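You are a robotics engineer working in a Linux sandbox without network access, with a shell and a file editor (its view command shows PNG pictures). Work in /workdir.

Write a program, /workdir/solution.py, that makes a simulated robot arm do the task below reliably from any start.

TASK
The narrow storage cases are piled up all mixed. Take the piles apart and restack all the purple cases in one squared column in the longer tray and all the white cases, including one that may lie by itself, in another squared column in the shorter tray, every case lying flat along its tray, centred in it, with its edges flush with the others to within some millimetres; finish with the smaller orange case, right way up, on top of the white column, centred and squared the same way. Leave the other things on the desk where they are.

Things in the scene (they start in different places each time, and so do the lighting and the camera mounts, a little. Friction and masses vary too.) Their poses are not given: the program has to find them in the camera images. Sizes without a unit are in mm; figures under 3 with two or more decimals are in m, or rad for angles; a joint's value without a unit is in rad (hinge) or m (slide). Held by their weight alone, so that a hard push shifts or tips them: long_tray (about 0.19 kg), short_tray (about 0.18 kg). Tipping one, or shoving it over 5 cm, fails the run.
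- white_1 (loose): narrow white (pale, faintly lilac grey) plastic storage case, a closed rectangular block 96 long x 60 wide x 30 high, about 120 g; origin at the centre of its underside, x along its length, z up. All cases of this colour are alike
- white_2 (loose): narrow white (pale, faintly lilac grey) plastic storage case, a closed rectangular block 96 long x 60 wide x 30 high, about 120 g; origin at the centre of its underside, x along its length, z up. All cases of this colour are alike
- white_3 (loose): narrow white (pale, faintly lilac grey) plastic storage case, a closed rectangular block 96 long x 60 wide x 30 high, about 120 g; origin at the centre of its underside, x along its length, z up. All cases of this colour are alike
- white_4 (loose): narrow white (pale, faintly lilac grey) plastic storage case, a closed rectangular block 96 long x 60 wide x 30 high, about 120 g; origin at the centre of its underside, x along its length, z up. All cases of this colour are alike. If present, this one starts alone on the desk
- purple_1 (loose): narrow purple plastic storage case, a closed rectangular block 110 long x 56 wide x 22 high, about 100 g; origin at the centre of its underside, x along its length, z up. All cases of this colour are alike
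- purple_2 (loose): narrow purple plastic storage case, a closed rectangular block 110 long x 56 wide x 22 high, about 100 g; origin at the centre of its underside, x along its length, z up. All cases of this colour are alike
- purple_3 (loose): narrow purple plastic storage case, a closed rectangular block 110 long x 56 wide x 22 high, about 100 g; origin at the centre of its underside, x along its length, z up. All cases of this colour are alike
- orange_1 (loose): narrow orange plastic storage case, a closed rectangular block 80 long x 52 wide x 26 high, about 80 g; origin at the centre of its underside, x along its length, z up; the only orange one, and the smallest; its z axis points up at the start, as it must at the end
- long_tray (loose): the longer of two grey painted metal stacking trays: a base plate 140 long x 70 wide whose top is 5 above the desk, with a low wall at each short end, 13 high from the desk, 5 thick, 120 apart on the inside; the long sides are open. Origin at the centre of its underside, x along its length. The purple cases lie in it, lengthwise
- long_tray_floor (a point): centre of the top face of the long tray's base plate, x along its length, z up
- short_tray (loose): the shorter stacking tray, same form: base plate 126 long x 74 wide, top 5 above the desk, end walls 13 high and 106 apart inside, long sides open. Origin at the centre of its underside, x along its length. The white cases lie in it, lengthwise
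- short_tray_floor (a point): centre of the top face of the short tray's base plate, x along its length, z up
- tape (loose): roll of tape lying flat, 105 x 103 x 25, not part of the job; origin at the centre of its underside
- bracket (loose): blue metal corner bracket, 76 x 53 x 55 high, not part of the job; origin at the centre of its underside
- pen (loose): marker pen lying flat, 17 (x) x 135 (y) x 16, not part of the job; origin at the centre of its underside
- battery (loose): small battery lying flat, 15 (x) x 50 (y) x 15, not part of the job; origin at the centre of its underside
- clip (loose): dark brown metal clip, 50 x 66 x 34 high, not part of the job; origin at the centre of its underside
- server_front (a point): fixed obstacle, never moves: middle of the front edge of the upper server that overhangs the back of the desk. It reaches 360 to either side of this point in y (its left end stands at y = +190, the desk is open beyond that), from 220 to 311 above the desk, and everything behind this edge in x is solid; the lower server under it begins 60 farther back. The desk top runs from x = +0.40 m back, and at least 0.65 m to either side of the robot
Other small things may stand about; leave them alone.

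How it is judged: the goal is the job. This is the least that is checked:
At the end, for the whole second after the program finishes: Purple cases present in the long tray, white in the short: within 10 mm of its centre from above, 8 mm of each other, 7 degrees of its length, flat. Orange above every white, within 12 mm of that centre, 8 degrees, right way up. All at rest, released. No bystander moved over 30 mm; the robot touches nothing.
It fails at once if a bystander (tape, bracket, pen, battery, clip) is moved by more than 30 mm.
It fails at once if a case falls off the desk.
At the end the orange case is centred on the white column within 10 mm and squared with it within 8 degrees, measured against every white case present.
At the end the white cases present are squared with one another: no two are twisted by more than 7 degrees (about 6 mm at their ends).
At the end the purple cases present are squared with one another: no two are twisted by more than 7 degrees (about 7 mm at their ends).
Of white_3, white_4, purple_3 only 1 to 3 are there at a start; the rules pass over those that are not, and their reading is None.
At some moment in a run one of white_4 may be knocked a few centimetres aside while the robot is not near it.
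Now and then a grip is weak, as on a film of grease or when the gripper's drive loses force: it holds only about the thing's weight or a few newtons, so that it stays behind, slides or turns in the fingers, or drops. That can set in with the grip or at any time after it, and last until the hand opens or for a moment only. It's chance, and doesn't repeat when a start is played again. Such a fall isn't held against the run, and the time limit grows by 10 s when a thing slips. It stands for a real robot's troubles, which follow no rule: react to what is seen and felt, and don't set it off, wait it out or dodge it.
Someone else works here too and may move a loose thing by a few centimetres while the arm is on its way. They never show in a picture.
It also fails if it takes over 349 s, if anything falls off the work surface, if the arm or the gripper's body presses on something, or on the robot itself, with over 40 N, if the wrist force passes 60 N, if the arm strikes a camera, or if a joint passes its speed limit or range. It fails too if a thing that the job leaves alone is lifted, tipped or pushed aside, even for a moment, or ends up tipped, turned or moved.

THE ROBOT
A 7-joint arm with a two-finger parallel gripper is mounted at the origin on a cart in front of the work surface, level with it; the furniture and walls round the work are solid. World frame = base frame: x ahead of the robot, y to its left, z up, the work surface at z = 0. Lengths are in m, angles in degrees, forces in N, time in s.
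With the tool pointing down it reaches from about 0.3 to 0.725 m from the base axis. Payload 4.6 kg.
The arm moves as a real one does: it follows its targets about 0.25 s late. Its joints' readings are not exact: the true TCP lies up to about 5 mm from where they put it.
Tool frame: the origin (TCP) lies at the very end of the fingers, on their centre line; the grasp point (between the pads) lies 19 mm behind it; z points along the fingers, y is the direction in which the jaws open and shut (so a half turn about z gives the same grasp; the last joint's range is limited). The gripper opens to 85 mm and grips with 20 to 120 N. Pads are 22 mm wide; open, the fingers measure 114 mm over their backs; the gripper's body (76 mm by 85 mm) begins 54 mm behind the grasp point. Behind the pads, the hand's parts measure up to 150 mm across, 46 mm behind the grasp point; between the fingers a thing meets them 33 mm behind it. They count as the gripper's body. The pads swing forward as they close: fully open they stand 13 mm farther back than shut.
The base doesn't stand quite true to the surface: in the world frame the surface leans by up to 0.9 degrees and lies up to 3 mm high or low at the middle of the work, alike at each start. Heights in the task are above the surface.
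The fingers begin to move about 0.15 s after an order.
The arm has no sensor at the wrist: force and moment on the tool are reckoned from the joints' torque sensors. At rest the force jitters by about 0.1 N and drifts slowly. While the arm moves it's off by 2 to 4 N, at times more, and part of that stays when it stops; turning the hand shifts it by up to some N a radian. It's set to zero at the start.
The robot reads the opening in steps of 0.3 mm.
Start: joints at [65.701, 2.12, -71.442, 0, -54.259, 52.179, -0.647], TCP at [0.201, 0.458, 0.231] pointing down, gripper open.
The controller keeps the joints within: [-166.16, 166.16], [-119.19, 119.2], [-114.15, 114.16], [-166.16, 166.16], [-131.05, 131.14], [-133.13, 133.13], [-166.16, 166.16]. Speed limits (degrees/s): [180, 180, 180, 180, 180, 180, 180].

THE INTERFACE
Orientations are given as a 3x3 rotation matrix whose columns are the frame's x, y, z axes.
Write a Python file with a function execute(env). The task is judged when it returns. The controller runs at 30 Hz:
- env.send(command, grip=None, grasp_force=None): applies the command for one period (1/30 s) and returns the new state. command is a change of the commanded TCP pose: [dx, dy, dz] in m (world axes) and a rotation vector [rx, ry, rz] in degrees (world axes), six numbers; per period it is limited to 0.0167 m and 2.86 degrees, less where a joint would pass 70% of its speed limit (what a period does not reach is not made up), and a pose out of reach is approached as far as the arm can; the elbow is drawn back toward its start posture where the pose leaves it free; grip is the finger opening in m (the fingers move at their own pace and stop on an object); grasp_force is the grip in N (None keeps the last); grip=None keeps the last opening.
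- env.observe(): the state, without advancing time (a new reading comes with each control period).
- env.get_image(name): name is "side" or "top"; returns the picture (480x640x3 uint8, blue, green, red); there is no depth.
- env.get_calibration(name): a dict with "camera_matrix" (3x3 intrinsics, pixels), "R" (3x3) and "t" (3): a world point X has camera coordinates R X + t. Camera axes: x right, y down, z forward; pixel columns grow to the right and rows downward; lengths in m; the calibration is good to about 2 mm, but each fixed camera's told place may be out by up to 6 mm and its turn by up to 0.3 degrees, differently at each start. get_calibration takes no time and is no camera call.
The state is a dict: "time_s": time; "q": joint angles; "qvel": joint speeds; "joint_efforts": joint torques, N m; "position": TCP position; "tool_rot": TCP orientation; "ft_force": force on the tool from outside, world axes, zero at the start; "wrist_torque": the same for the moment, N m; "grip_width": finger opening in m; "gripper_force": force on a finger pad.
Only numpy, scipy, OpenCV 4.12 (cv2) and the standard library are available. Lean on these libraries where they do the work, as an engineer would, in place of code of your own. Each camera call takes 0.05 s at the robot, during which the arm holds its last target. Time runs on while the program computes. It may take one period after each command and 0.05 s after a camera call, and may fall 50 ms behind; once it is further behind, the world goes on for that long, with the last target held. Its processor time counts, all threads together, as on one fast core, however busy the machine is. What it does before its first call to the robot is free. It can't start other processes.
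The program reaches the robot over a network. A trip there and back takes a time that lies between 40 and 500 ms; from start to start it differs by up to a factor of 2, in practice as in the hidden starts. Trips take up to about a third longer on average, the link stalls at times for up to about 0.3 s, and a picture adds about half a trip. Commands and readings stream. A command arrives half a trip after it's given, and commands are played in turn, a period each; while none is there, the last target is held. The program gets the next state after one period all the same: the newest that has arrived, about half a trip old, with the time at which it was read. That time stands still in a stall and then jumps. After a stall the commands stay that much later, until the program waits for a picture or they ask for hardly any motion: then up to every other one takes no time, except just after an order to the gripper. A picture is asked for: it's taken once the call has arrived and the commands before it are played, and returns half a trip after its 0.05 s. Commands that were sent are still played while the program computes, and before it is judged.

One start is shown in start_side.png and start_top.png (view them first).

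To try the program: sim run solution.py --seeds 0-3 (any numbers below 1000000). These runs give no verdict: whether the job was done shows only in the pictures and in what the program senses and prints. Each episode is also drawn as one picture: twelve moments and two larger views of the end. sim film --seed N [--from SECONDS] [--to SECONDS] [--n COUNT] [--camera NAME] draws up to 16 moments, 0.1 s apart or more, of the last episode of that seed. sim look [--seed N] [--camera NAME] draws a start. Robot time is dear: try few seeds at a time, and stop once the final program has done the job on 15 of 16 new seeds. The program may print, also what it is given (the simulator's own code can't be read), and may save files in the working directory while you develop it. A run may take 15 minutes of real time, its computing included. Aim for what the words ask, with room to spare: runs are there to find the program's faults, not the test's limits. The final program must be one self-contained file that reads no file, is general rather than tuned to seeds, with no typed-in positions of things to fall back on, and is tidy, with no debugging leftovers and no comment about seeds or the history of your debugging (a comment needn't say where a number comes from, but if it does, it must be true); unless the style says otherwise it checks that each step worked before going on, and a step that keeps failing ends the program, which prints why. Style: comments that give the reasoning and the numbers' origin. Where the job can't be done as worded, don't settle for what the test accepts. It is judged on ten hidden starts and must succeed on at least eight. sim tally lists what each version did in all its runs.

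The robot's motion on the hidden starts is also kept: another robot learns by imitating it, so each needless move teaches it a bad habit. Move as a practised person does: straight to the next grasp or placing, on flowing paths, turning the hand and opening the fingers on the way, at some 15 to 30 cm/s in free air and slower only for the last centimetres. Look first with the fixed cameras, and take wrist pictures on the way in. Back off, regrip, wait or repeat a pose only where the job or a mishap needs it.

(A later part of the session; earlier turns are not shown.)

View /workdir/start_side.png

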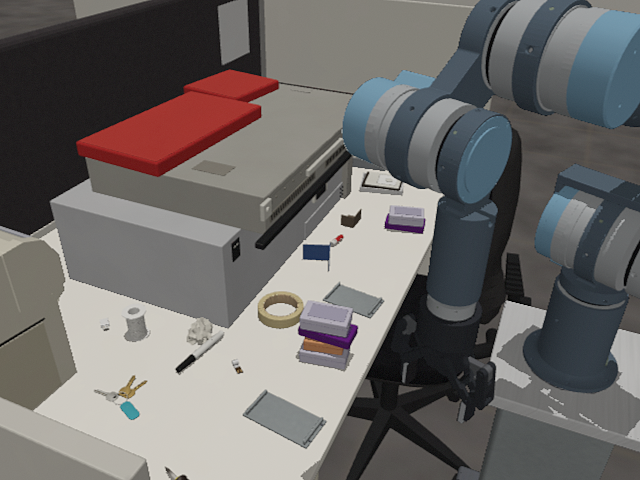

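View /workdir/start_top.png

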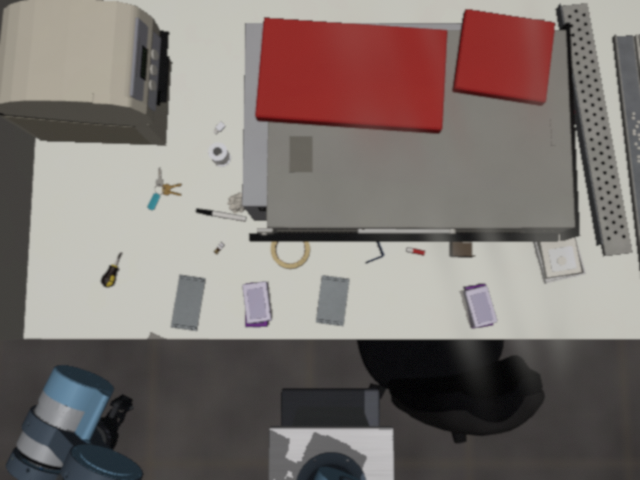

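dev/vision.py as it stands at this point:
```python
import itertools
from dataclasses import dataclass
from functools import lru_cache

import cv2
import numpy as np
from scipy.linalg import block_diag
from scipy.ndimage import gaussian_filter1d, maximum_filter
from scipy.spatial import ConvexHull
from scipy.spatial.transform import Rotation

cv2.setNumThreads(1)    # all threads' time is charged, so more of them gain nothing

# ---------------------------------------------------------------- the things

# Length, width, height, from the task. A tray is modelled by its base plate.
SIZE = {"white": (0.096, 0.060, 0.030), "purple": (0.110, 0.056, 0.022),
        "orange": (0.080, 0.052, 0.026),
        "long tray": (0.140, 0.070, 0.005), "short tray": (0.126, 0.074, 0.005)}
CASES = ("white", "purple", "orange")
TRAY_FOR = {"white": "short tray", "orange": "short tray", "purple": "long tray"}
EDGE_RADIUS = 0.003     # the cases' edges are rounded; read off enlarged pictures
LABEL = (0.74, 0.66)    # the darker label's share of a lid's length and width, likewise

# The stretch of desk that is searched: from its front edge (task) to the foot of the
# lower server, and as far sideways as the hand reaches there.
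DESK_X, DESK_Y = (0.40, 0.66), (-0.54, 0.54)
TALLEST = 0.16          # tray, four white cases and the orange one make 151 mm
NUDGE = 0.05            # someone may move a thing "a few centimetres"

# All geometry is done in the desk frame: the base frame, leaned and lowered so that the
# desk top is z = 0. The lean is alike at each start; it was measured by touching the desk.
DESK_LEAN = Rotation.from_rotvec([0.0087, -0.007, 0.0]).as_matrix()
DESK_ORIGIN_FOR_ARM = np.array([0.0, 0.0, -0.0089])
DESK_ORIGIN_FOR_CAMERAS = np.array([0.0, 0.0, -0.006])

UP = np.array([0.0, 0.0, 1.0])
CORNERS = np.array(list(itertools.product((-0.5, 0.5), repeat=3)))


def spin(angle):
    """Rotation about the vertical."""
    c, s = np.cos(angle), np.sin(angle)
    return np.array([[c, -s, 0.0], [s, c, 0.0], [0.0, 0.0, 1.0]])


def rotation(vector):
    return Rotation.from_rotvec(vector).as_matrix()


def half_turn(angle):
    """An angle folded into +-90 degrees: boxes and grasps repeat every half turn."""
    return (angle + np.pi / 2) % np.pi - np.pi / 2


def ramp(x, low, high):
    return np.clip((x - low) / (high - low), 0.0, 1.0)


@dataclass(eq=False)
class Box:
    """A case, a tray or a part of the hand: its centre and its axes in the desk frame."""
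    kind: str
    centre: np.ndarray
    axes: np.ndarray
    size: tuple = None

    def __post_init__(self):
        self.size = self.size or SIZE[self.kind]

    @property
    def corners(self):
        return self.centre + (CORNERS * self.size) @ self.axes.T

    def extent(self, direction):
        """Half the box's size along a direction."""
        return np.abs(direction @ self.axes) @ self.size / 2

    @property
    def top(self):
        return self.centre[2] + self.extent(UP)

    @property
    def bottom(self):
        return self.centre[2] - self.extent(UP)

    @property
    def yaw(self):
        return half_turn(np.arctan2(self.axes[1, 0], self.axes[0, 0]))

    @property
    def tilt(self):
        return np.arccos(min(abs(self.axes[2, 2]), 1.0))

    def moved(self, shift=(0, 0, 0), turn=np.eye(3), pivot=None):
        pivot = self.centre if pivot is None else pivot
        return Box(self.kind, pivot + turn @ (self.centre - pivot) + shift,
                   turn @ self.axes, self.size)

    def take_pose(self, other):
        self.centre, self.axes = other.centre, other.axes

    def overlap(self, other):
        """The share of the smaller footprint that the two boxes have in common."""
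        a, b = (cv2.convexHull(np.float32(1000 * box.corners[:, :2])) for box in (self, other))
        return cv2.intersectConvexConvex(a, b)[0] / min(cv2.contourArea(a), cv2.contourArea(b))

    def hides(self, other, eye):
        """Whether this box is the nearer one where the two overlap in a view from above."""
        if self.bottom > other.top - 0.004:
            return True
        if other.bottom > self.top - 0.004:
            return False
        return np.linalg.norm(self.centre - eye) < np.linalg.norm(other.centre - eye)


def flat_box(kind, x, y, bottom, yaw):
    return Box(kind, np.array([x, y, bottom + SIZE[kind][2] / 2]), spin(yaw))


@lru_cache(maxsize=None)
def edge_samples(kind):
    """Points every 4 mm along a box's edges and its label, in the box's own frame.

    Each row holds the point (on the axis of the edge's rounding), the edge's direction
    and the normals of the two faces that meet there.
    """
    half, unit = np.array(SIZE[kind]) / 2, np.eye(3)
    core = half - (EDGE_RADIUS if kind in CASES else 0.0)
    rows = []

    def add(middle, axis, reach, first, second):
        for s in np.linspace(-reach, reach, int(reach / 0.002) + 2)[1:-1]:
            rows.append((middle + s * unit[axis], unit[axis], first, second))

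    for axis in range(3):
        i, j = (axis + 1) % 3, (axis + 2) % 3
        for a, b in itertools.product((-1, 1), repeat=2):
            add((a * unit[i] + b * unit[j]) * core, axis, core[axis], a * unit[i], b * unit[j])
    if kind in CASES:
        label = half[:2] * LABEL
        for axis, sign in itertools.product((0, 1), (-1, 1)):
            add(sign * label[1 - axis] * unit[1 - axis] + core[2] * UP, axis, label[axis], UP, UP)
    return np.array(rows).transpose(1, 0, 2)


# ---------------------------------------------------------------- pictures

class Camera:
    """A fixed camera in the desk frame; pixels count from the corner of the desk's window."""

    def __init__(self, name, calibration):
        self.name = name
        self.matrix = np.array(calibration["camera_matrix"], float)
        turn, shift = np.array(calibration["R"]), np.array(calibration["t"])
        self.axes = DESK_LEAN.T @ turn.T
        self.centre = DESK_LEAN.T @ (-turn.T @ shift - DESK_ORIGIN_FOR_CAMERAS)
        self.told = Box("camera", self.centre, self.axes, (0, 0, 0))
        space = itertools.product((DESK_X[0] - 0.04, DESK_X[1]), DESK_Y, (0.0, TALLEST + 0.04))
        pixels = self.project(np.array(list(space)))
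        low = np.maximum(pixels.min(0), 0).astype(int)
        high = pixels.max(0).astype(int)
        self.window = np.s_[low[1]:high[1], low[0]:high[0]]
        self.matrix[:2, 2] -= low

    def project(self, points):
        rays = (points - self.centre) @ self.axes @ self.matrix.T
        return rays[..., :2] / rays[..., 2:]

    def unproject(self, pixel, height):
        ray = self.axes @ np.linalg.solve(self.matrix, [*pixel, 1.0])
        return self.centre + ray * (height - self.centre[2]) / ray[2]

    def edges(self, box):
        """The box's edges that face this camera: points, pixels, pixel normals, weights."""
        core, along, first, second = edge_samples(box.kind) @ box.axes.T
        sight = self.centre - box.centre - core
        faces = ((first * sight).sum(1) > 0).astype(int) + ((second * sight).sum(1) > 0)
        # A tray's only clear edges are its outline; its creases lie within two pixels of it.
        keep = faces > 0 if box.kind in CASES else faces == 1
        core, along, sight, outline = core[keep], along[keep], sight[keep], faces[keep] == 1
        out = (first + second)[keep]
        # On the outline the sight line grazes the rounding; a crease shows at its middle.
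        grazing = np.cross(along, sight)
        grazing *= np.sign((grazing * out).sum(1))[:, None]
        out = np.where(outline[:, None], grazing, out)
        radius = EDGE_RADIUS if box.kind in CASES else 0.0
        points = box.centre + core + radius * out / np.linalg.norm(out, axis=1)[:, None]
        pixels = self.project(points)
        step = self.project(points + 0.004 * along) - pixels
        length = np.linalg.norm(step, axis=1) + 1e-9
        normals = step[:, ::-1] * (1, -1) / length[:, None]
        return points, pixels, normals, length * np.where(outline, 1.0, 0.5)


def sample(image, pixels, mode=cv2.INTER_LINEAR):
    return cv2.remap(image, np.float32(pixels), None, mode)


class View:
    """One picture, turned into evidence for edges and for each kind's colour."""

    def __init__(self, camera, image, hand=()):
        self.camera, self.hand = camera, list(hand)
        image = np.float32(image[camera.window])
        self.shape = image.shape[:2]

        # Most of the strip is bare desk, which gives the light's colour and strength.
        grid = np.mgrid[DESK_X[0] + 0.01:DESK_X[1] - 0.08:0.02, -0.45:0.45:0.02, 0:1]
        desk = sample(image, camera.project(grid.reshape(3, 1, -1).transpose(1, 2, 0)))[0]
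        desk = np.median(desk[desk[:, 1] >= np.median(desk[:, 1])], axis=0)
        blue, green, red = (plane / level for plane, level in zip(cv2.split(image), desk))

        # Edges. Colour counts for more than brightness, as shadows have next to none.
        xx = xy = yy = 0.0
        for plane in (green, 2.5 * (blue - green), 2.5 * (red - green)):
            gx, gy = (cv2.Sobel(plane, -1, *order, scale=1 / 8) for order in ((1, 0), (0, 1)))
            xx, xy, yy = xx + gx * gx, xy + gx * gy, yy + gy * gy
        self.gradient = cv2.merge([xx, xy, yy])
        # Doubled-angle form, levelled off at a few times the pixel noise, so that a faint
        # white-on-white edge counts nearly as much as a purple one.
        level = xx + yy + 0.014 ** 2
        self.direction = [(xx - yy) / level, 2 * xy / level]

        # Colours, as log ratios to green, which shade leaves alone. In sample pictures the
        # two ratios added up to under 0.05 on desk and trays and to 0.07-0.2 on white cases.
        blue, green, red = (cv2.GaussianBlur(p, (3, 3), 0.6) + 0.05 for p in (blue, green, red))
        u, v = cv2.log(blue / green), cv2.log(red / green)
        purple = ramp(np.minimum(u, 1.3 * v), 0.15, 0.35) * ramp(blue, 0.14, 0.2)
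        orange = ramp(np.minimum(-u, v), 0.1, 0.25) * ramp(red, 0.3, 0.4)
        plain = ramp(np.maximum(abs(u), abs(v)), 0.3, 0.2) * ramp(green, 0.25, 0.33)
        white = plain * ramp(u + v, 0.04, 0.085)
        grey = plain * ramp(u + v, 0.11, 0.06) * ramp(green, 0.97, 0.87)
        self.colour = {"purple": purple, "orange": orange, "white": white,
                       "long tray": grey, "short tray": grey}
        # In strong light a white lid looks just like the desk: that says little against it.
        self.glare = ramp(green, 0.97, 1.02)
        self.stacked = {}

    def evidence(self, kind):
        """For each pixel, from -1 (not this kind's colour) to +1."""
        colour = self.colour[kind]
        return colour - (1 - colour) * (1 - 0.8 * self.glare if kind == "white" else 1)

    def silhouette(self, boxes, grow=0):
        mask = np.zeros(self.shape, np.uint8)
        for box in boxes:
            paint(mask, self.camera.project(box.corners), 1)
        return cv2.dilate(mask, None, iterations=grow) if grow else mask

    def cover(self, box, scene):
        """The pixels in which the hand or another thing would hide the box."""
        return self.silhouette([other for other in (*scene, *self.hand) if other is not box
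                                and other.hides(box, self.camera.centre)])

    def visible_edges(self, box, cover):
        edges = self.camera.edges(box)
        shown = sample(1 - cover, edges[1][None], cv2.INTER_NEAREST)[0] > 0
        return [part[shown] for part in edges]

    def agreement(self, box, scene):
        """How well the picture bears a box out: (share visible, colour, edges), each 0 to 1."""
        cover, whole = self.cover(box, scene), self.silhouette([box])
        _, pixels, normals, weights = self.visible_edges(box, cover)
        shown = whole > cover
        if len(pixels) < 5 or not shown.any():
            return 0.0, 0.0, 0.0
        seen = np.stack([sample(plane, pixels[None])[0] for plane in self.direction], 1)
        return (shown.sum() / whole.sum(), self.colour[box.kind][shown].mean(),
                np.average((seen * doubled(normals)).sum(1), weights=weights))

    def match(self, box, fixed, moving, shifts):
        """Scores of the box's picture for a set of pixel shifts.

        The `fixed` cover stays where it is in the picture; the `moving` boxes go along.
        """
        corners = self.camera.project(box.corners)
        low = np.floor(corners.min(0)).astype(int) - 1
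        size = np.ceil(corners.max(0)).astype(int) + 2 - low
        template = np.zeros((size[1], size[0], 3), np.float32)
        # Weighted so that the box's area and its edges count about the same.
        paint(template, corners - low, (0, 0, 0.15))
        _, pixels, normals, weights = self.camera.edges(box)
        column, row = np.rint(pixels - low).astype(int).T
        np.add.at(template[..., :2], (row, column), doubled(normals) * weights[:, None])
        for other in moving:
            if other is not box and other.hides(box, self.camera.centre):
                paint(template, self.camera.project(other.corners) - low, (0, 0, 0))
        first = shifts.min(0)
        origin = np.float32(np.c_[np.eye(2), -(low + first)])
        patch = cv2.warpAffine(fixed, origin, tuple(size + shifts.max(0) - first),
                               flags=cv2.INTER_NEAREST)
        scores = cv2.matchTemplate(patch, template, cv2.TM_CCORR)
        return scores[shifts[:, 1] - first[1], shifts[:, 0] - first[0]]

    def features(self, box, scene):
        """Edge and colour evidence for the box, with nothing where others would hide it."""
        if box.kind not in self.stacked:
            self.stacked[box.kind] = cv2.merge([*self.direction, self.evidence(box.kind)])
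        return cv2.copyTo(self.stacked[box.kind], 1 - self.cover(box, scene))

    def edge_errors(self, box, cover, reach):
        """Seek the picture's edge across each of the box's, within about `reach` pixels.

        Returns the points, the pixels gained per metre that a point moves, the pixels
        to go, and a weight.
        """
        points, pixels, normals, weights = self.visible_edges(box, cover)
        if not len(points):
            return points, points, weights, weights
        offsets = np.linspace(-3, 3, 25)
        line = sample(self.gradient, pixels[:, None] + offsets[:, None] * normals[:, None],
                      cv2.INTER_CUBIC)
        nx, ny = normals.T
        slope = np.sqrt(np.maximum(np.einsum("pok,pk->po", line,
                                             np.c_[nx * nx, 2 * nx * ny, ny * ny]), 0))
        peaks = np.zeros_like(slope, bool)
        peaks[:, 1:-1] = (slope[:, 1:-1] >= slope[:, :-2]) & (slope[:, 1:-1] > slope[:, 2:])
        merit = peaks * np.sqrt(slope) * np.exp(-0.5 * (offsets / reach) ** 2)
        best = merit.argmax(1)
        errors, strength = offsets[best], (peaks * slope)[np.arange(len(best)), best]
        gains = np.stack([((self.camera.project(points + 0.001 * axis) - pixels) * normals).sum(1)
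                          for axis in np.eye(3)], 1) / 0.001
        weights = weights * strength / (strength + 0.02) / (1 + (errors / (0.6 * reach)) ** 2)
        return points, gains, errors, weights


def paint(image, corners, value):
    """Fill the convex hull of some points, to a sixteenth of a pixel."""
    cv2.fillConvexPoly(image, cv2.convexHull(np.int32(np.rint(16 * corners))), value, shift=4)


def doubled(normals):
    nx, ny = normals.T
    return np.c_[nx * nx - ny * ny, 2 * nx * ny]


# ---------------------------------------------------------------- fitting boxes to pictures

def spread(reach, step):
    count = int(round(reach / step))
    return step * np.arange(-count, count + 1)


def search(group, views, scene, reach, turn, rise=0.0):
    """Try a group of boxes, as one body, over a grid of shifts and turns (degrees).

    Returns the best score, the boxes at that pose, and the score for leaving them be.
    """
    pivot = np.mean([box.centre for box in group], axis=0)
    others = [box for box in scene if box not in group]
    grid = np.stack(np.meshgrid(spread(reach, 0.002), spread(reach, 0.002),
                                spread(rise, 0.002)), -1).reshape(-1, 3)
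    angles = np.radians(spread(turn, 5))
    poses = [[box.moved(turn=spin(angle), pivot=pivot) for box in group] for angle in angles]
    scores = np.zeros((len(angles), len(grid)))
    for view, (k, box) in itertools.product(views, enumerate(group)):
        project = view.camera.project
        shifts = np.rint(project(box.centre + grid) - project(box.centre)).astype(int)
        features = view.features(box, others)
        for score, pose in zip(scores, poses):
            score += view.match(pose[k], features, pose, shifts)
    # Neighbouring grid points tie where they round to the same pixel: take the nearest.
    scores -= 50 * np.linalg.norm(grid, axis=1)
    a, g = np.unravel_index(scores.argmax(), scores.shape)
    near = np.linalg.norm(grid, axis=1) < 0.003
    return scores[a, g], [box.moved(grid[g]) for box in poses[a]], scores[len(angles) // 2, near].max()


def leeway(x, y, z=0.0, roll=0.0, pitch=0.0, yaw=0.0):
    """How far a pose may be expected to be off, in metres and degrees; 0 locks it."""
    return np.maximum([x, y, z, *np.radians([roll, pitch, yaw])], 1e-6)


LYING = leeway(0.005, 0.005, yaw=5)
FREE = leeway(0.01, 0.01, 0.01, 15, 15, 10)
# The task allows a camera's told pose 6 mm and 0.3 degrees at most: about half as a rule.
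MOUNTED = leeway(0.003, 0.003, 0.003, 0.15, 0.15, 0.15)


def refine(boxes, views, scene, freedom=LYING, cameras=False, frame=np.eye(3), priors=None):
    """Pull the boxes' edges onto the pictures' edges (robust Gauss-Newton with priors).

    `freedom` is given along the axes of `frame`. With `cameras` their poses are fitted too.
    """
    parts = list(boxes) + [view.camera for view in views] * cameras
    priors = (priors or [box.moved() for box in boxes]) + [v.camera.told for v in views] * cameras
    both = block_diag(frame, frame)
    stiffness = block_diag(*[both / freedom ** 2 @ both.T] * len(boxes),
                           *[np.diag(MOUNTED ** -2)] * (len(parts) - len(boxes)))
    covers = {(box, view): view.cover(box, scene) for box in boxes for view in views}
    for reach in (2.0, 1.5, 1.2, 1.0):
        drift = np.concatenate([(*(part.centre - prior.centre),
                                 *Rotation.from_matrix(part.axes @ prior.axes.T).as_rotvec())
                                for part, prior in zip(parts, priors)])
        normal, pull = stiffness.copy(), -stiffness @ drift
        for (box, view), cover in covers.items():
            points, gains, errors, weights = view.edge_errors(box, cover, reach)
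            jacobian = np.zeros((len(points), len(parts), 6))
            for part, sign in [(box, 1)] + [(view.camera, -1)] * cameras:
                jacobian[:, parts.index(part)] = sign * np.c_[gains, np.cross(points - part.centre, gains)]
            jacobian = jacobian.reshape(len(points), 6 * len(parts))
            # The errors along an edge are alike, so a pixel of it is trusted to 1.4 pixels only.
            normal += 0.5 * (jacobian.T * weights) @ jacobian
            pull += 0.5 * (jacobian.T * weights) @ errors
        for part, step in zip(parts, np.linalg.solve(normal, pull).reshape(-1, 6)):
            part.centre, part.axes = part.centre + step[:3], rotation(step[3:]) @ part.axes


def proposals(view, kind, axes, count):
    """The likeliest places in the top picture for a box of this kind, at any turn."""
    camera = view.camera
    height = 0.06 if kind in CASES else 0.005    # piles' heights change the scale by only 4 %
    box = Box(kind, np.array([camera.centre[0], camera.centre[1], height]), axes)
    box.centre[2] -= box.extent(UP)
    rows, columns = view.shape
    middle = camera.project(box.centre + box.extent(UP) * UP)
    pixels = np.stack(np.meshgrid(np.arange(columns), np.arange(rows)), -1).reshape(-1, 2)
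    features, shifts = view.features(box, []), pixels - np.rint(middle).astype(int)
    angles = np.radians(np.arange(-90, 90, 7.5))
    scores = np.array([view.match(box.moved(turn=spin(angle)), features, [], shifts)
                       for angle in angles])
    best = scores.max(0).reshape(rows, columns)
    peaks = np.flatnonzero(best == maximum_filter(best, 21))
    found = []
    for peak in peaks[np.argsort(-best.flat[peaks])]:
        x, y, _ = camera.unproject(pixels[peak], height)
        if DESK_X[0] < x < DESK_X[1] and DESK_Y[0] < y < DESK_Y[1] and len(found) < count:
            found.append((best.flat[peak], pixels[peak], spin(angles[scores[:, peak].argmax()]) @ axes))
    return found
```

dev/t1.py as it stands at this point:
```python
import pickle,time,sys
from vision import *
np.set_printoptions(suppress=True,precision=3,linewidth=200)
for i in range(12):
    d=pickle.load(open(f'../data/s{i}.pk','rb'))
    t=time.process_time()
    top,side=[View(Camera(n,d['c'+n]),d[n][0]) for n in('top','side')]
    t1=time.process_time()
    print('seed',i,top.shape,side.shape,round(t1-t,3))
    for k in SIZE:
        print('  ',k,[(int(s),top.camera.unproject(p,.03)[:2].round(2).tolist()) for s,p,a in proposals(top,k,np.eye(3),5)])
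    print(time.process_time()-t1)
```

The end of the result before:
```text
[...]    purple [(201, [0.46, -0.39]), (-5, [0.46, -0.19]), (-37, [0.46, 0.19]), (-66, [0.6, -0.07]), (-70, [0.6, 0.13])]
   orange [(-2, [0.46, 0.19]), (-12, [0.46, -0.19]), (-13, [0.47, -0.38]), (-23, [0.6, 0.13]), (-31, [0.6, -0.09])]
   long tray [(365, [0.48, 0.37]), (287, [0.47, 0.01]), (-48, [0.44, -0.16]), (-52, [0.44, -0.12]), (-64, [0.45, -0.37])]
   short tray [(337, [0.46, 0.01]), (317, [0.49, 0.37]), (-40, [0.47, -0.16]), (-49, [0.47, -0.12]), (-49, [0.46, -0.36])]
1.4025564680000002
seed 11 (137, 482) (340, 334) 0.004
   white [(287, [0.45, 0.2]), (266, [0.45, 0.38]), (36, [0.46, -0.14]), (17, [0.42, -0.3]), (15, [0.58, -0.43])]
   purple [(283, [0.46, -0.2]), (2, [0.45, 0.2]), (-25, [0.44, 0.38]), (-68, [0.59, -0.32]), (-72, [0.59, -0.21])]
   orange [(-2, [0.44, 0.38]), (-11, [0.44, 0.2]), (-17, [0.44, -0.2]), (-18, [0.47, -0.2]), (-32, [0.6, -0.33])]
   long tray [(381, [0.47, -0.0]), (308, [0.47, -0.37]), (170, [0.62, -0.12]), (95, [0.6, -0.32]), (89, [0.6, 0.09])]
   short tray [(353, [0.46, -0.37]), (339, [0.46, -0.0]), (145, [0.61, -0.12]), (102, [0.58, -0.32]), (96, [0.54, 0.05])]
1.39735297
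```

```bash
cd /workdir/dev; python3 - <<'E'
t=open('vision.py').read()
a=t.index('    def match(self'); b=t.index('    def features(')
t=t[:a]+'''    def template(self, box, moving=()):
        """What the box should look like, and the pixel at which that patch begins."""
        corners = self.camera.project(box.corners)
        low = np.floor(corners.min(0)).astype(int) - 1
        width, height = np.ceil(corners.max(0)).astype(int) + 2 - low
        template = np.zeros((height, width, 3), np.float32)
        # Weighted so that the box's area and its edges count about the same.
        paint(template, corners - low, (0, 0, 0.15))
        _, pixels, normals, weights = self.camera.edges(box)
        column, row = np.rint(pixels - low).astype(int).T
        np.add.at(template[..., :2], (row, column), doubled(normals) * weights[:, None])
        for other in moving:
            if other is not box and other.hides(box, self.camera.centre):
                paint(template, self.camera.project(other.corners) - low, (0, 0, 0))
        return template, low

    def match(self, box, features, moving, shifts):
        """The box's score at each pixel shift; the `moving` boxes go along and may hide it."""
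        template, low = self.template(box, moving)
        first = shifts.min(0)
        patch = cv2.warpAffine(features, np.float32(np.c_[np.eye(2), -(low + first)]),
                               tuple(template.shape[1::-1] + shifts.max(0) - first),
                               flags=cv2.INTER_NEAREST)
        scores = cv2.matchTemplate(patch, template, cv2.TM_CCORR)
        return scores[shifts[:, 1] - first[1], shifts[:, 0] - first[0]]

'''+t[b:]
t=t.replace("level = xx + yy + 0.014 ** 2","level = xx + yy + FAINT_EDGE[camera.name] ** 2")
t=t.replace("UP = np.array","""# Slope per pixel, as a share of the desk's brightness, at which an edge counts by half:
# about twice each camera's noise. The top camera is blurred, which smooths both.
FAINT_EDGE = {"side": 0.014, "top": 0.008}

UP = np.array""",1)
a=t.index('def proposals')
t=t[:a]+'''def proposals(view, kind, axes, count):
    """The likeliest places for a box in the top picture, as (score, pixel, axes)."""
    camera = view.camera
    height = 0.06 if kind in CASES else 0.005    # a pile's height changes the scale by 4 % at most
    box = Box(kind, np.array([*camera.centre[:2], height]), axes)
    box = box.moved(-box.extent(UP) * UP)
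    middle = camera.project(box.centre)
    features = cv2.pyrDown(view.features(box, []))    # half size is enough for a first guess
    angles = np.radians(np.arange(-90, 90, 7.5))
    scores = []
    for angle in angles:
        template, low = view.template(box.moved(turn=spin(angle)))
        anchor = tuple(np.rint((middle - low) / 2).astype(int))
        scores.append(sum(cv2.filter2D(plane, -1, kernel, anchor=anchor, borderType=cv2.BORDER_CONSTANT)
                          for plane, kernel in zip(cv2.split(features), cv2.split(4 * cv2.pyrDown(template)))))
    best, turn = np.max(scores, 0), np.argmax(scores, 0)
    found = []
    for row, column in np.argwhere(best == maximum_filter(best, 11)):
        pixel = (2 * column, 2 * row)
        x, y, _ = camera.unproject(pixel, height)
        if DESK_X[0] < x < DESK_X[1] and DESK_Y[0] < y < DESK_Y[1]:
            found.append((best[row, column], pixel, spin(angles[turn[row, column]]) @ axes))
    return sorted(found, key=lambda entry: -entry[0])[:count]


class Trouble(Exception):
    """The job cannot go on; the message says why."""


class Scene:
    """Where the trays and cases are believed to be."""

    def __init__(self):
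        self.things = []

    @property
    def cases(self):
        return [box for box in self.things if box.kind in CASES]

    def tray(self, kind):
        return next(box for box in self.things if box.kind == TRAY_FOR[kind])

    def under(self, box):
        """Everything beneath the box, from the desk up."""
        return sorted((other for other in self.things if other.centre[2] < box.centre[2] - 0.008
                       and box.overlap(other) > 0.2), key=lambda other: other.centre[2])

    def over(self, box):
        """Everything above the box, from the lowest up."""
        return sorted((other for other in self.things if other.centre[2] > box.centre[2] + 0.008
                       and box.overlap(other) > 0.2), key=lambda other: other.centre[2])

    def floor(self, box):
        return max((other.top for other in self.under(box)), default=0.0)

    def clashes(self, box):
        """Whether the box would share its space with a known case."""
        return any(abs(box.centre[2] - other.centre[2]) < 0.016 and box.overlap(other) > 0.3
                   for other in self.cases if other is not box)

    def find_trays(self, top, side):
        """Find both trays, and through them bring the two cameras into agreement."""
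        options = [[(score, Box(kind, top.camera.unproject(pixel, 0.0025), axes))
                    for score, pixel, axes in proposals(top, kind, np.eye(3), 3)]
                   for kind in ("long tray", "short tray")]
        options = [[search([box], [top], [], 0.008, 5)[:2] for _, box in kind] for kind in options]
        pairs = [(a + b, first + second) for (a, first), (b, second) in itertools.product(*options)
                 if first[0].overlap(second[0]) < 0.1]
        if not pairs:
            raise Trouble("the two trays are not to be seen")
        self.things = max(pairs, key=lambda pair: pair[0])[1]
        refine(self.things, [top], self.things)
        if min(top.agreement(tray, [])[2] for tray in self.things) < 0.5:
            raise Trouble("the two trays are not to be seen")
        # The side camera looks along the desk at 30 degrees, so its error can reach 20 mm there.
        seen = search(self.things, [side], [], 0.024, 0)[1]
        side.camera.centre = side.camera.centre + self.things[0].centre - seen[0].centre
        refine(self.things, [top, side], self.things, cameras=True)

    def find_cases(self, top, side):
        """Add the cases that both pictures show, top ones first and then what they lie on."""
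        leads = [(kind, pixel, axes) for kind in CASES
                 for score, pixel, axes in proposals(top, kind, np.eye(3), 6) if score > 0]
        while True:
            found = [entry for lead in leads for entry in self.follow(*lead, top, side)]
            if not found:
                return
            case = max(found, key=lambda entry: entry[0])[1]
            self.things.append(case)
            self.find_layers(case, [top, side])
            leads = [lead for lead in leads if np.linalg.norm(
                lead[1] - top.camera.project(case.centre)) > 12]

    def follow(self, kind, pixel, axes, top, side):
        """Climb the top camera's sight line and yield the heights the side camera bears out."""
        for height in np.arange(0.02, TALLEST, 0.025):
            guess = Box(kind, top.camera.unproject(pixel, height), axes)
            if side.agreement(guess, self.things)[1] < 0.4:
                continue
            score, (case,), _ = search([guess], [top, side], self.things, 0.008, 5, rise=0.014)
            shown, colour, edges = side.agreement(case, self.things)
            if (case.bottom > -0.008 and not self.clashes(case) and colour > 0.65 and edges > 0.3
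                    and top.agreement(case, self.things)[2] > 0.2):
                yield score, case

    def find_layers(self, case, views):
        """Fill the gap under a case with the cases that fit best, then let the pile settle."""
        pile = [case]
        # Half the thinnest case's height tells a gap from an error in height.
        while (gap := pile[-1].bottom - self.floor(pile[-1])) > 0.011:
            last = pile[-1]
            fits = [search([flat_box(kind, *last.centre[:2], last.bottom - SIZE[kind][2], last.yaw)],
                           views, self.things, 0.03, 45)
                    for kind in CASES if SIZE[kind][2] < gap + 0.011]
            pile += max(fits, key=lambda fit: fit[0])[1]
            self.things.append(pile[-1])
        drop = (self.floor(pile[-1]) - pile[-1].bottom) * UP
        for box in pile:
            box.take_pose(box.moved(drop))
        for box in pile:
            box.take_pose(search([box], views, self.things, 0.01, 5)[1][0])
            refine([box], views, self.things)

    def first_look(self, top, side):
        self.find_trays(top, side)
        self.find_cases(top, side)
        refine(self.things, [top, side], self.things, cameras=True)
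'''
open('vision.py','w').write(t)
E
cat > draw.py <<'E'
import numpy as np,cv2
COL={'white':(0,255,0),'purple':(0,255,255),'orange':(255,0,0),'long tray':(0,0,255),'short tray':(255,128,0)}
def draw(view,image,things,f=4):
    im=cv2.resize(image[view.camera.window],None,fx=f,fy=f,interpolation=cv2.INTER_CUBIC)
    for b in things:
        for p in view.visible_edges(b,view.cover(b,things))[1]:
            cv2.circle(im,tuple(np.rint((p+.5)*f-.5).astype(int)),1,COL[b.kind],-1)
    return im
E
cat > t1.py <<'E'
import pickle,time,sys
from vision import *
from draw import draw
np.set_printoptions(suppress=True,precision=1,linewidth=200)
O=[];D=[]
for i in range(12):
    d=pickle.load(open(f'../data/s{i}.pk','rb'))
    t=time.process_time()
    top,side=[View(Camera(n,d['c'+n]),d[n][0]) for n in('top','side')]
    s=Scene(); s.first_look(top,side)
    dc=[np.r_[(c.centre-c.told.centre)*1e3,1e3*Rotation.from_matrix(c.axes@c.told.axes.T).as_rotvec()] for c in (top.camera,side.camera)]; D.append(np.r_[dc[0],dc[1]])
    print('seed',i,round(time.process_time()-t,2),*dc)
    for b in s.things: print('   %-10s'%b.kind,b.centre[:2]*1e3,round(b.bottom*1e3),round(np.degrees(b.yaw),1),'%.2f %.2f %.2f | %.2f %.2f %.2f'%(*side.agreement(b,s.things),*top.agreement(b,s.things)))
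    O.append(cv2.copyMakeBorder(draw(side,d['side'][0],s.things,4),0,200,0,200,0)[100:1300,250:1100])
print(np.mean(D,0),np.std(D,0))
cv2.imwrite('../pics/o.png',np.vstack([np.hstack([O[i] for i in r]) for r in((1,5,6),(8,10,11))]))
E
OMP_NUM_THREADS=1 python3 t1.py
```

View /workdir/pics/o.png

```text
seed 0 1.44 [-0.4 -1.1  1.1 -0.2  0.6  2.1] [ 1.6  1.9  5.2 -4.3 -3.  -0.2]
   long tray  [473.8 377.1] 0 -7.5 1.00 0.96 0.95 | 1.00 0.99 0.96
   short tray [478.  194.2] 0 -1.9 1.00 0.95 0.91 | 1.00 0.99 0.96
   white      [471.4   4.8] 0 -14.2 1.00 0.84 0.91 | 1.00 0.92 0.94
   white      [ 479.1 -199. ] 22 16.2 1.00 0.84 0.91 | 1.00 0.93 0.86
   purple     [ 478.9 -197.8] 0 7.2 0.44 0.71 0.93 | 0.15 0.29 0.91
   purple     [ 487.2 -374.1] 60 -13.2 1.00 0.80 0.88 | 1.00 0.83 0.92
   white      [ 479.5 -374.8] 30 -13.7 0.50 0.42 0.41 | 0.11 0.46 0.95
   white      [ 479.8 -383.2] 0 -14.0 0.40 0.74 0.86 | 0.00 0.00 0.00
seed 1 1.94 [ 0.5 -1.   4.5 -1.9 -0.4 -0.7] [-1.4  3.9  1.6  1.5  0.3  0.7]
   long tray  [471.3   0.5] 0 -4.2 1.00 0.96 0.90 | 1.00 0.99 0.97
   short tray [ 469.2 -379.6] 0 -11.3 1.00 0.95 0.89 | 1.00 0.99 0.97
   white      [466.8 380.7] 82 13.5 1.00 0.88 0.90 | 1.00 0.89 0.84
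   purple     [464.6 380.2] 60 20.9 0.31 0.76 0.95 | 0.14 0.51 0.89
   white      [458.8 399.1] 30 13.0 0.55 0.60 0.75 | 0.09 0.00 -0.06
   white      [467.4 378. ] 0 13.0 0.02 0.00 0.91 | 0.25 0.67 0.89
   purple     [476.7 198.6] 52 -27.5 1.00 0.85 0.91 | 1.00 0.85 0.90
   white      [478.7 195.4] 22 -16.4 0.32 0.77 0.84 | 0.11 0.74 0.85
   purple     [473.8 197.1] 0 -7.8 0.38 0.77 0.84 | 0.06 0.24 0.94
   white      [ 473.  -189.7] 0 -12.5 1.00 0.82 0.88 | 1.00 0.90 0.92
seed 2 1.32 [ 0.6  1.8 -1.4 -1.3 -0.5  0.3] [-1.6  0.1  7.1 -1.8 -0.4 -1.4]
   long tray  [ 472.7 -187. ] 0 2.8 1.00 0.92 0.89 | 1.00 0.99 0.95
   short tray [468.9   2.8] 0 -7.4 1.00 0.94 0.91 | 1.00 0.99 0.95
   white      [468.1 379.2] 0 -10.1 1.00 0.87 0.90 | 1.00 0.77 0.90
   purple     [480.2 200.2] 60 -11.4 1.00 0.86 0.89 | 1.00 0.81 0.95
   white      [466.8 221.5] 30 -11.5 0.63 0.63 0.69 | 0.33 0.00 0.01
   white      [477.5 194.6] 0 -12.0 0.00 0.00 0.00 | 0.22 0.51 0.82
   white      [ 486.1 -376.5] 22 -10.5 1.00 0.82 0.87 | 1.00 0.94 0.89
   purple     [ 486.2 -378.2] 0 -13.3 0.41 0.76 0.90 | 0.12 0.30 0.97
seed 3 1.36 [ 0.1  2.2  6.3 -0.6 -0.4 -2.2] [-1.3 -3.2  4.   4.2  0.1  0.5]
   long tray  [458.4 374.9] 0 -10.4 1.00 0.97 0.94 | 1.00 0.99 0.96
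   short tray [461.9 190. ] 0 3.8 1.00 0.96 0.91 | 1.00 0.99 0.96
   purple     [467.8  -1.2] 60 -21.4 1.00 0.85 0.89 | 1.00 0.58 0.95
   white      [460.    1.6] 30 -22.7 0.45 0.48 0.38 | 0.05 0.57 0.98
   white      [468.1  -0. ] 0 -10.1 0.38 0.74 0.81 | 0.07 0.74 0.93
   purple     [ 468.5 -391.8] 52 -18.5 1.00 0.82 0.88 | 1.00 0.72 0.93
   white      [ 470.7 -386.8] 22 -6.9 0.52 0.76 0.73 | 0.19 0.87 0.85
   purple     [ 472.5 -389.3] 0 -12.5 0.41 0.67 0.80 | 0.06 0.07 0.69
seed 4 1.67 [ 0.3  1.2  1.  -1.7 -1.1  2.4] [-1.   0.4  6.1  0.9  0.3 -3. ]
   long tray  [ 462.  -184.5] 0 -3.3 1.00 0.91 0.89 | 1.00 0.92 0.92
   short tray [476.  378.9] 0 2.3 1.00 0.94 0.92 | 1.00 0.96 0.94
   white      [469.4 193.6] 82 -16.6 1.00 0.75 0.86 | 1.00 0.46 0.83
   purple     [467.4 185.1] 60 -17.1 0.25 0.41 0.75 | 0.24 0.31 0.87
   white      [458.7 216. ] 30 -12.8 0.71 0.57 0.62 | 0.25 0.03 0.14
   white      [468.7 188.6] 0 -12.6 0.00 0.00 0.00 | 0.06 0.25 0.97
   purple     [ 476. -370.] 52 -17.7 1.00 0.65 0.89 | 1.00 0.87 0.91
   white      [ 479.2 -371.5] 22 -9.7 0.46 0.72 0.81 | 0.12 0.59 0.95
   purple     [ 475.8 -372.8] 0 -10.2 0.43 0.50 0.87 | 0.03 0.05 0.82
   white      [472.5   2.7] 0 -0.6 0.99 0.71 0.86 | 1.00 0.24 0.65
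seed 5 1.42 [ 0.1 -0.1  2.3 -0.5  0.   2.8] [ 0.4  0.9  2.4  0.4  0.  -2.1]
   long tray  [459.  191.7] 0 2.8 1.00 0.96 0.91 | 1.00 0.98 0.95
   short tray [468.5  -0.6] 0 11.1 1.00 0.94 0.87 | 1.00 0.98 0.93
   white      [473.2 378.9] 82 11.6 1.00 0.73 0.87 | 1.00 0.49 0.78
   purple     [472.8 382.2] 60 17.2 0.34 0.79 0.90 | 0.11 0.29 0.82
   white      [468.5 407.4] 30 9.0 0.62 0.60 0.81 | 0.22 0.00 0.05
   white      [477.1 392.3] 0 12.5 0.09 0.00 0.84 | 0.07 0.86 0.57
   purple     [ 475.2 -374. ] 52 -10.9 1.00 0.81 0.88 | 1.00 0.89 0.93
   white      [ 475.9 -378.3] 22 -11.8 0.43 0.71 0.86 | 0.06 0.24 0.81
   purple     [ 477.6 -377.1] 0 -3.4 0.45 0.75 0.86 | 0.08 0.47 0.95
   white      [ 463.2 -197.2] 0 -5.0 1.00 0.72 0.86 | 1.00 0.00 0.51
seed 6 1.32 [-0.3  0.9  1.   0.8 -0.3 -1. ] [-0.5 -1.   1.9 -0.3  0.8  0.4]
   long tray  [459.7   0.8] 0 8.9 1.00 0.95 0.89 | 1.00 0.93 0.90
   short tray [474.6 373.7] 0 0.3 1.00 0.97 0.93 | 1.00 0.96 0.95
   purple     [458.5 187.9] 52 -23.0 1.00 0.86 0.92 | 1.00 0.65 0.91
   white      [459.9 190.2] 22 -13.4 0.39 0.75 0.88 | 0.10 0.60 0.71
   purple     [458.1 185.8] 0 -6.3 0.28 0.73 0.90 | 0.10 0.23 0.95
   white      [ 477.2 -190.3] 82 4.3 1.00 0.84 0.81 | 1.00 0.13 0.66
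   purple     [ 481.4 -189.6] 60 12.0 0.41 0.80 0.94 | 0.13 0.34 0.89
   white      [ 477.9 -184.5] 30 -5.5 0.50 0.47 0.61 | 0.13 0.05 0.81
   white      [ 478.7 -189.7] 0 -7.9 0.39 0.74 0.88 | 0.00 0.00 0.00
   white      [ 474.2 -380.1] 0 -4.2 0.66 0.78 0.87 | 1.00 0.32 0.73
seed 7 0.9 [-0.4  0.2  2.8  0.7  0.2  1. ] [ 0.4 -0.3  3.1  1.4 -0.8 -0.7]
   long tray  [ 481.1 -184.5] 0 2.5 1.00 0.94 0.88 | 1.00 0.98 0.94
   short tray [475.3 193. ] 0 -4.3 1.00 0.96 0.91 | 1.00 0.98 0.95
   purple     [479.8 386.2] 60 -0.1 1.00 0.87 0.91 | 1.00 0.82 0.93
   white      [467.6 401.5] 30 6.7 0.55 0.60 0.71 | 0.19 0.00 0.30
   white      [465.2 378. ] 0 1.2 0.14 0.00 0.39 | 0.36 0.37 0.65
seed 8 1.38 [-0.6 -0.1  0.6 -1.2 -0.3  0.1] [0.5 2.6 1.4 3.4 1.2 1. ]
   long tray  [ 460.6 -382.9] 0 -1.6 1.00 0.92 0.88 | 1.00 0.99 0.96
   short tray [ 459.2 -197.3] 0 3.3 0.61 0.94 0.85 | 1.00 0.98 0.95
   purple     [455.7 386.2] 52 18.1 1.00 0.68 0.93 | 1.00 0.79 0.93
   white      [461.  382.1] 22 5.2 0.25 0.84 0.91 | 0.19 0.32 0.71
   purple     [462.9 382.4] 0 -3.2 0.27 0.50 0.90 | 0.08 0.13 0.90
   white      [475.3 185.4] 0 -7.0 1.00 0.74 0.88 | 1.00 0.00 0.44
   white      [450.8  -7.3] 82 -0.2 1.00 0.80 0.83 | 1.00 0.10 0.67
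   purple     [452.8  -4.9] 60 7.3 0.40 0.41 0.91 | 0.13 0.34 0.89
   white      [461.6  -0.8] 30 8.9 0.45 0.56 0.62 | 0.07 0.17 0.93
   white      [454.8   9.9] 0 1.8 0.53 0.46 0.53 | 0.18 0.00 0.81
seed 9 0.67 [-1.   0.2 -0.8  0.4  1.2  3.2] [ 2.  -0.5  3.9 -4.4 -1.6 -1.6]
   long tray  [ 460.8 -182.3] 0 6.5 1.00 0.94 0.90 | 1.00 0.98 0.94
   short tray [ 468.2 -373.5] 0 5.7 1.00 0.91 0.87 | 1.00 0.98 0.95
   white      [474.5 193.1] 22 23.8 1.00 0.73 0.88 | 1.00 0.54 0.73
   purple     [476.8 197.8] 0 11.6 0.39 0.35 0.94 | 0.13 0.26 0.87
seed 10 0.98 [ 0.3 -0.2  2.2  0.9 -0.1  1.5] [ 0.4 -1.5  2.4 -0.1 -1.3 -1.5]
   long tray  [479.6 381.7] 0 9.9 1.00 0.94 0.91 | 1.00 0.99 0.97
   short tray [466.8  11. ] 0 9.3 1.00 0.93 0.87 | 1.00 0.99 0.96
   white      [ 462.7 -180. ] 74 -7.7 1.00 0.91 0.80 | 1.00 0.92 0.87
   purple     [ 465.7 -177.2] 52 -11.4 0.46 0.34 0.78 | 0.15 0.24 0.92
   white      [ 462.  -152.6] 22 -7.0 0.69 0.74 0.63 | 0.43 0.06 0.49
   purple     [ 467.2 -184.6] 0 -8.5 0.08 0.00 0.22 | 0.00 0.00 0.00
   white      [468.8 190.9] 0 -4.6 1.00 0.69 0.86 | 1.00 0.89 0.94
seed 11 1.15 [ 2.5  1.5 -1.2 -0.7 -2.5 -0.5] [-5.6 -0.5  1.5  1.   3.1 -3.8]
   long tray  [475.5  -0.4] 0 6.9 0.89 0.95 0.88 | 1.00 1.00 0.96
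   short tray [ 468.8 -380.9] 0 0.9 1.00 0.91 0.85 | 1.00 0.99 0.96
   white      [457.5 378.2] 0 0.4 1.00 0.86 0.87 | 1.00 0.88 0.92
   white      [456.4 194.8] 82 -22.4 1.00 0.87 0.86 | 1.00 0.91 0.92
   purple     [460.9 196.8] 60 -21.3 0.37 0.57 0.88 | 0.11 0.44 0.89
   white      [447.  221.9] 30 -13.3 0.65 0.69 0.74 | 0.31 0.00 0.02
   white      [462.8 192.3] 0 -13.5 0.00 0.00 0.00 | 0.13 0.60 0.76
[ 0.1  0.5  1.5 -0.5 -0.3  0.7 -0.5  0.2  3.4  0.2 -0.1 -1. ] [0.8 1.  2.2 0.9 0.9 1.6 1.9 1.8 1.8 2.5 1.5 1.5]
```

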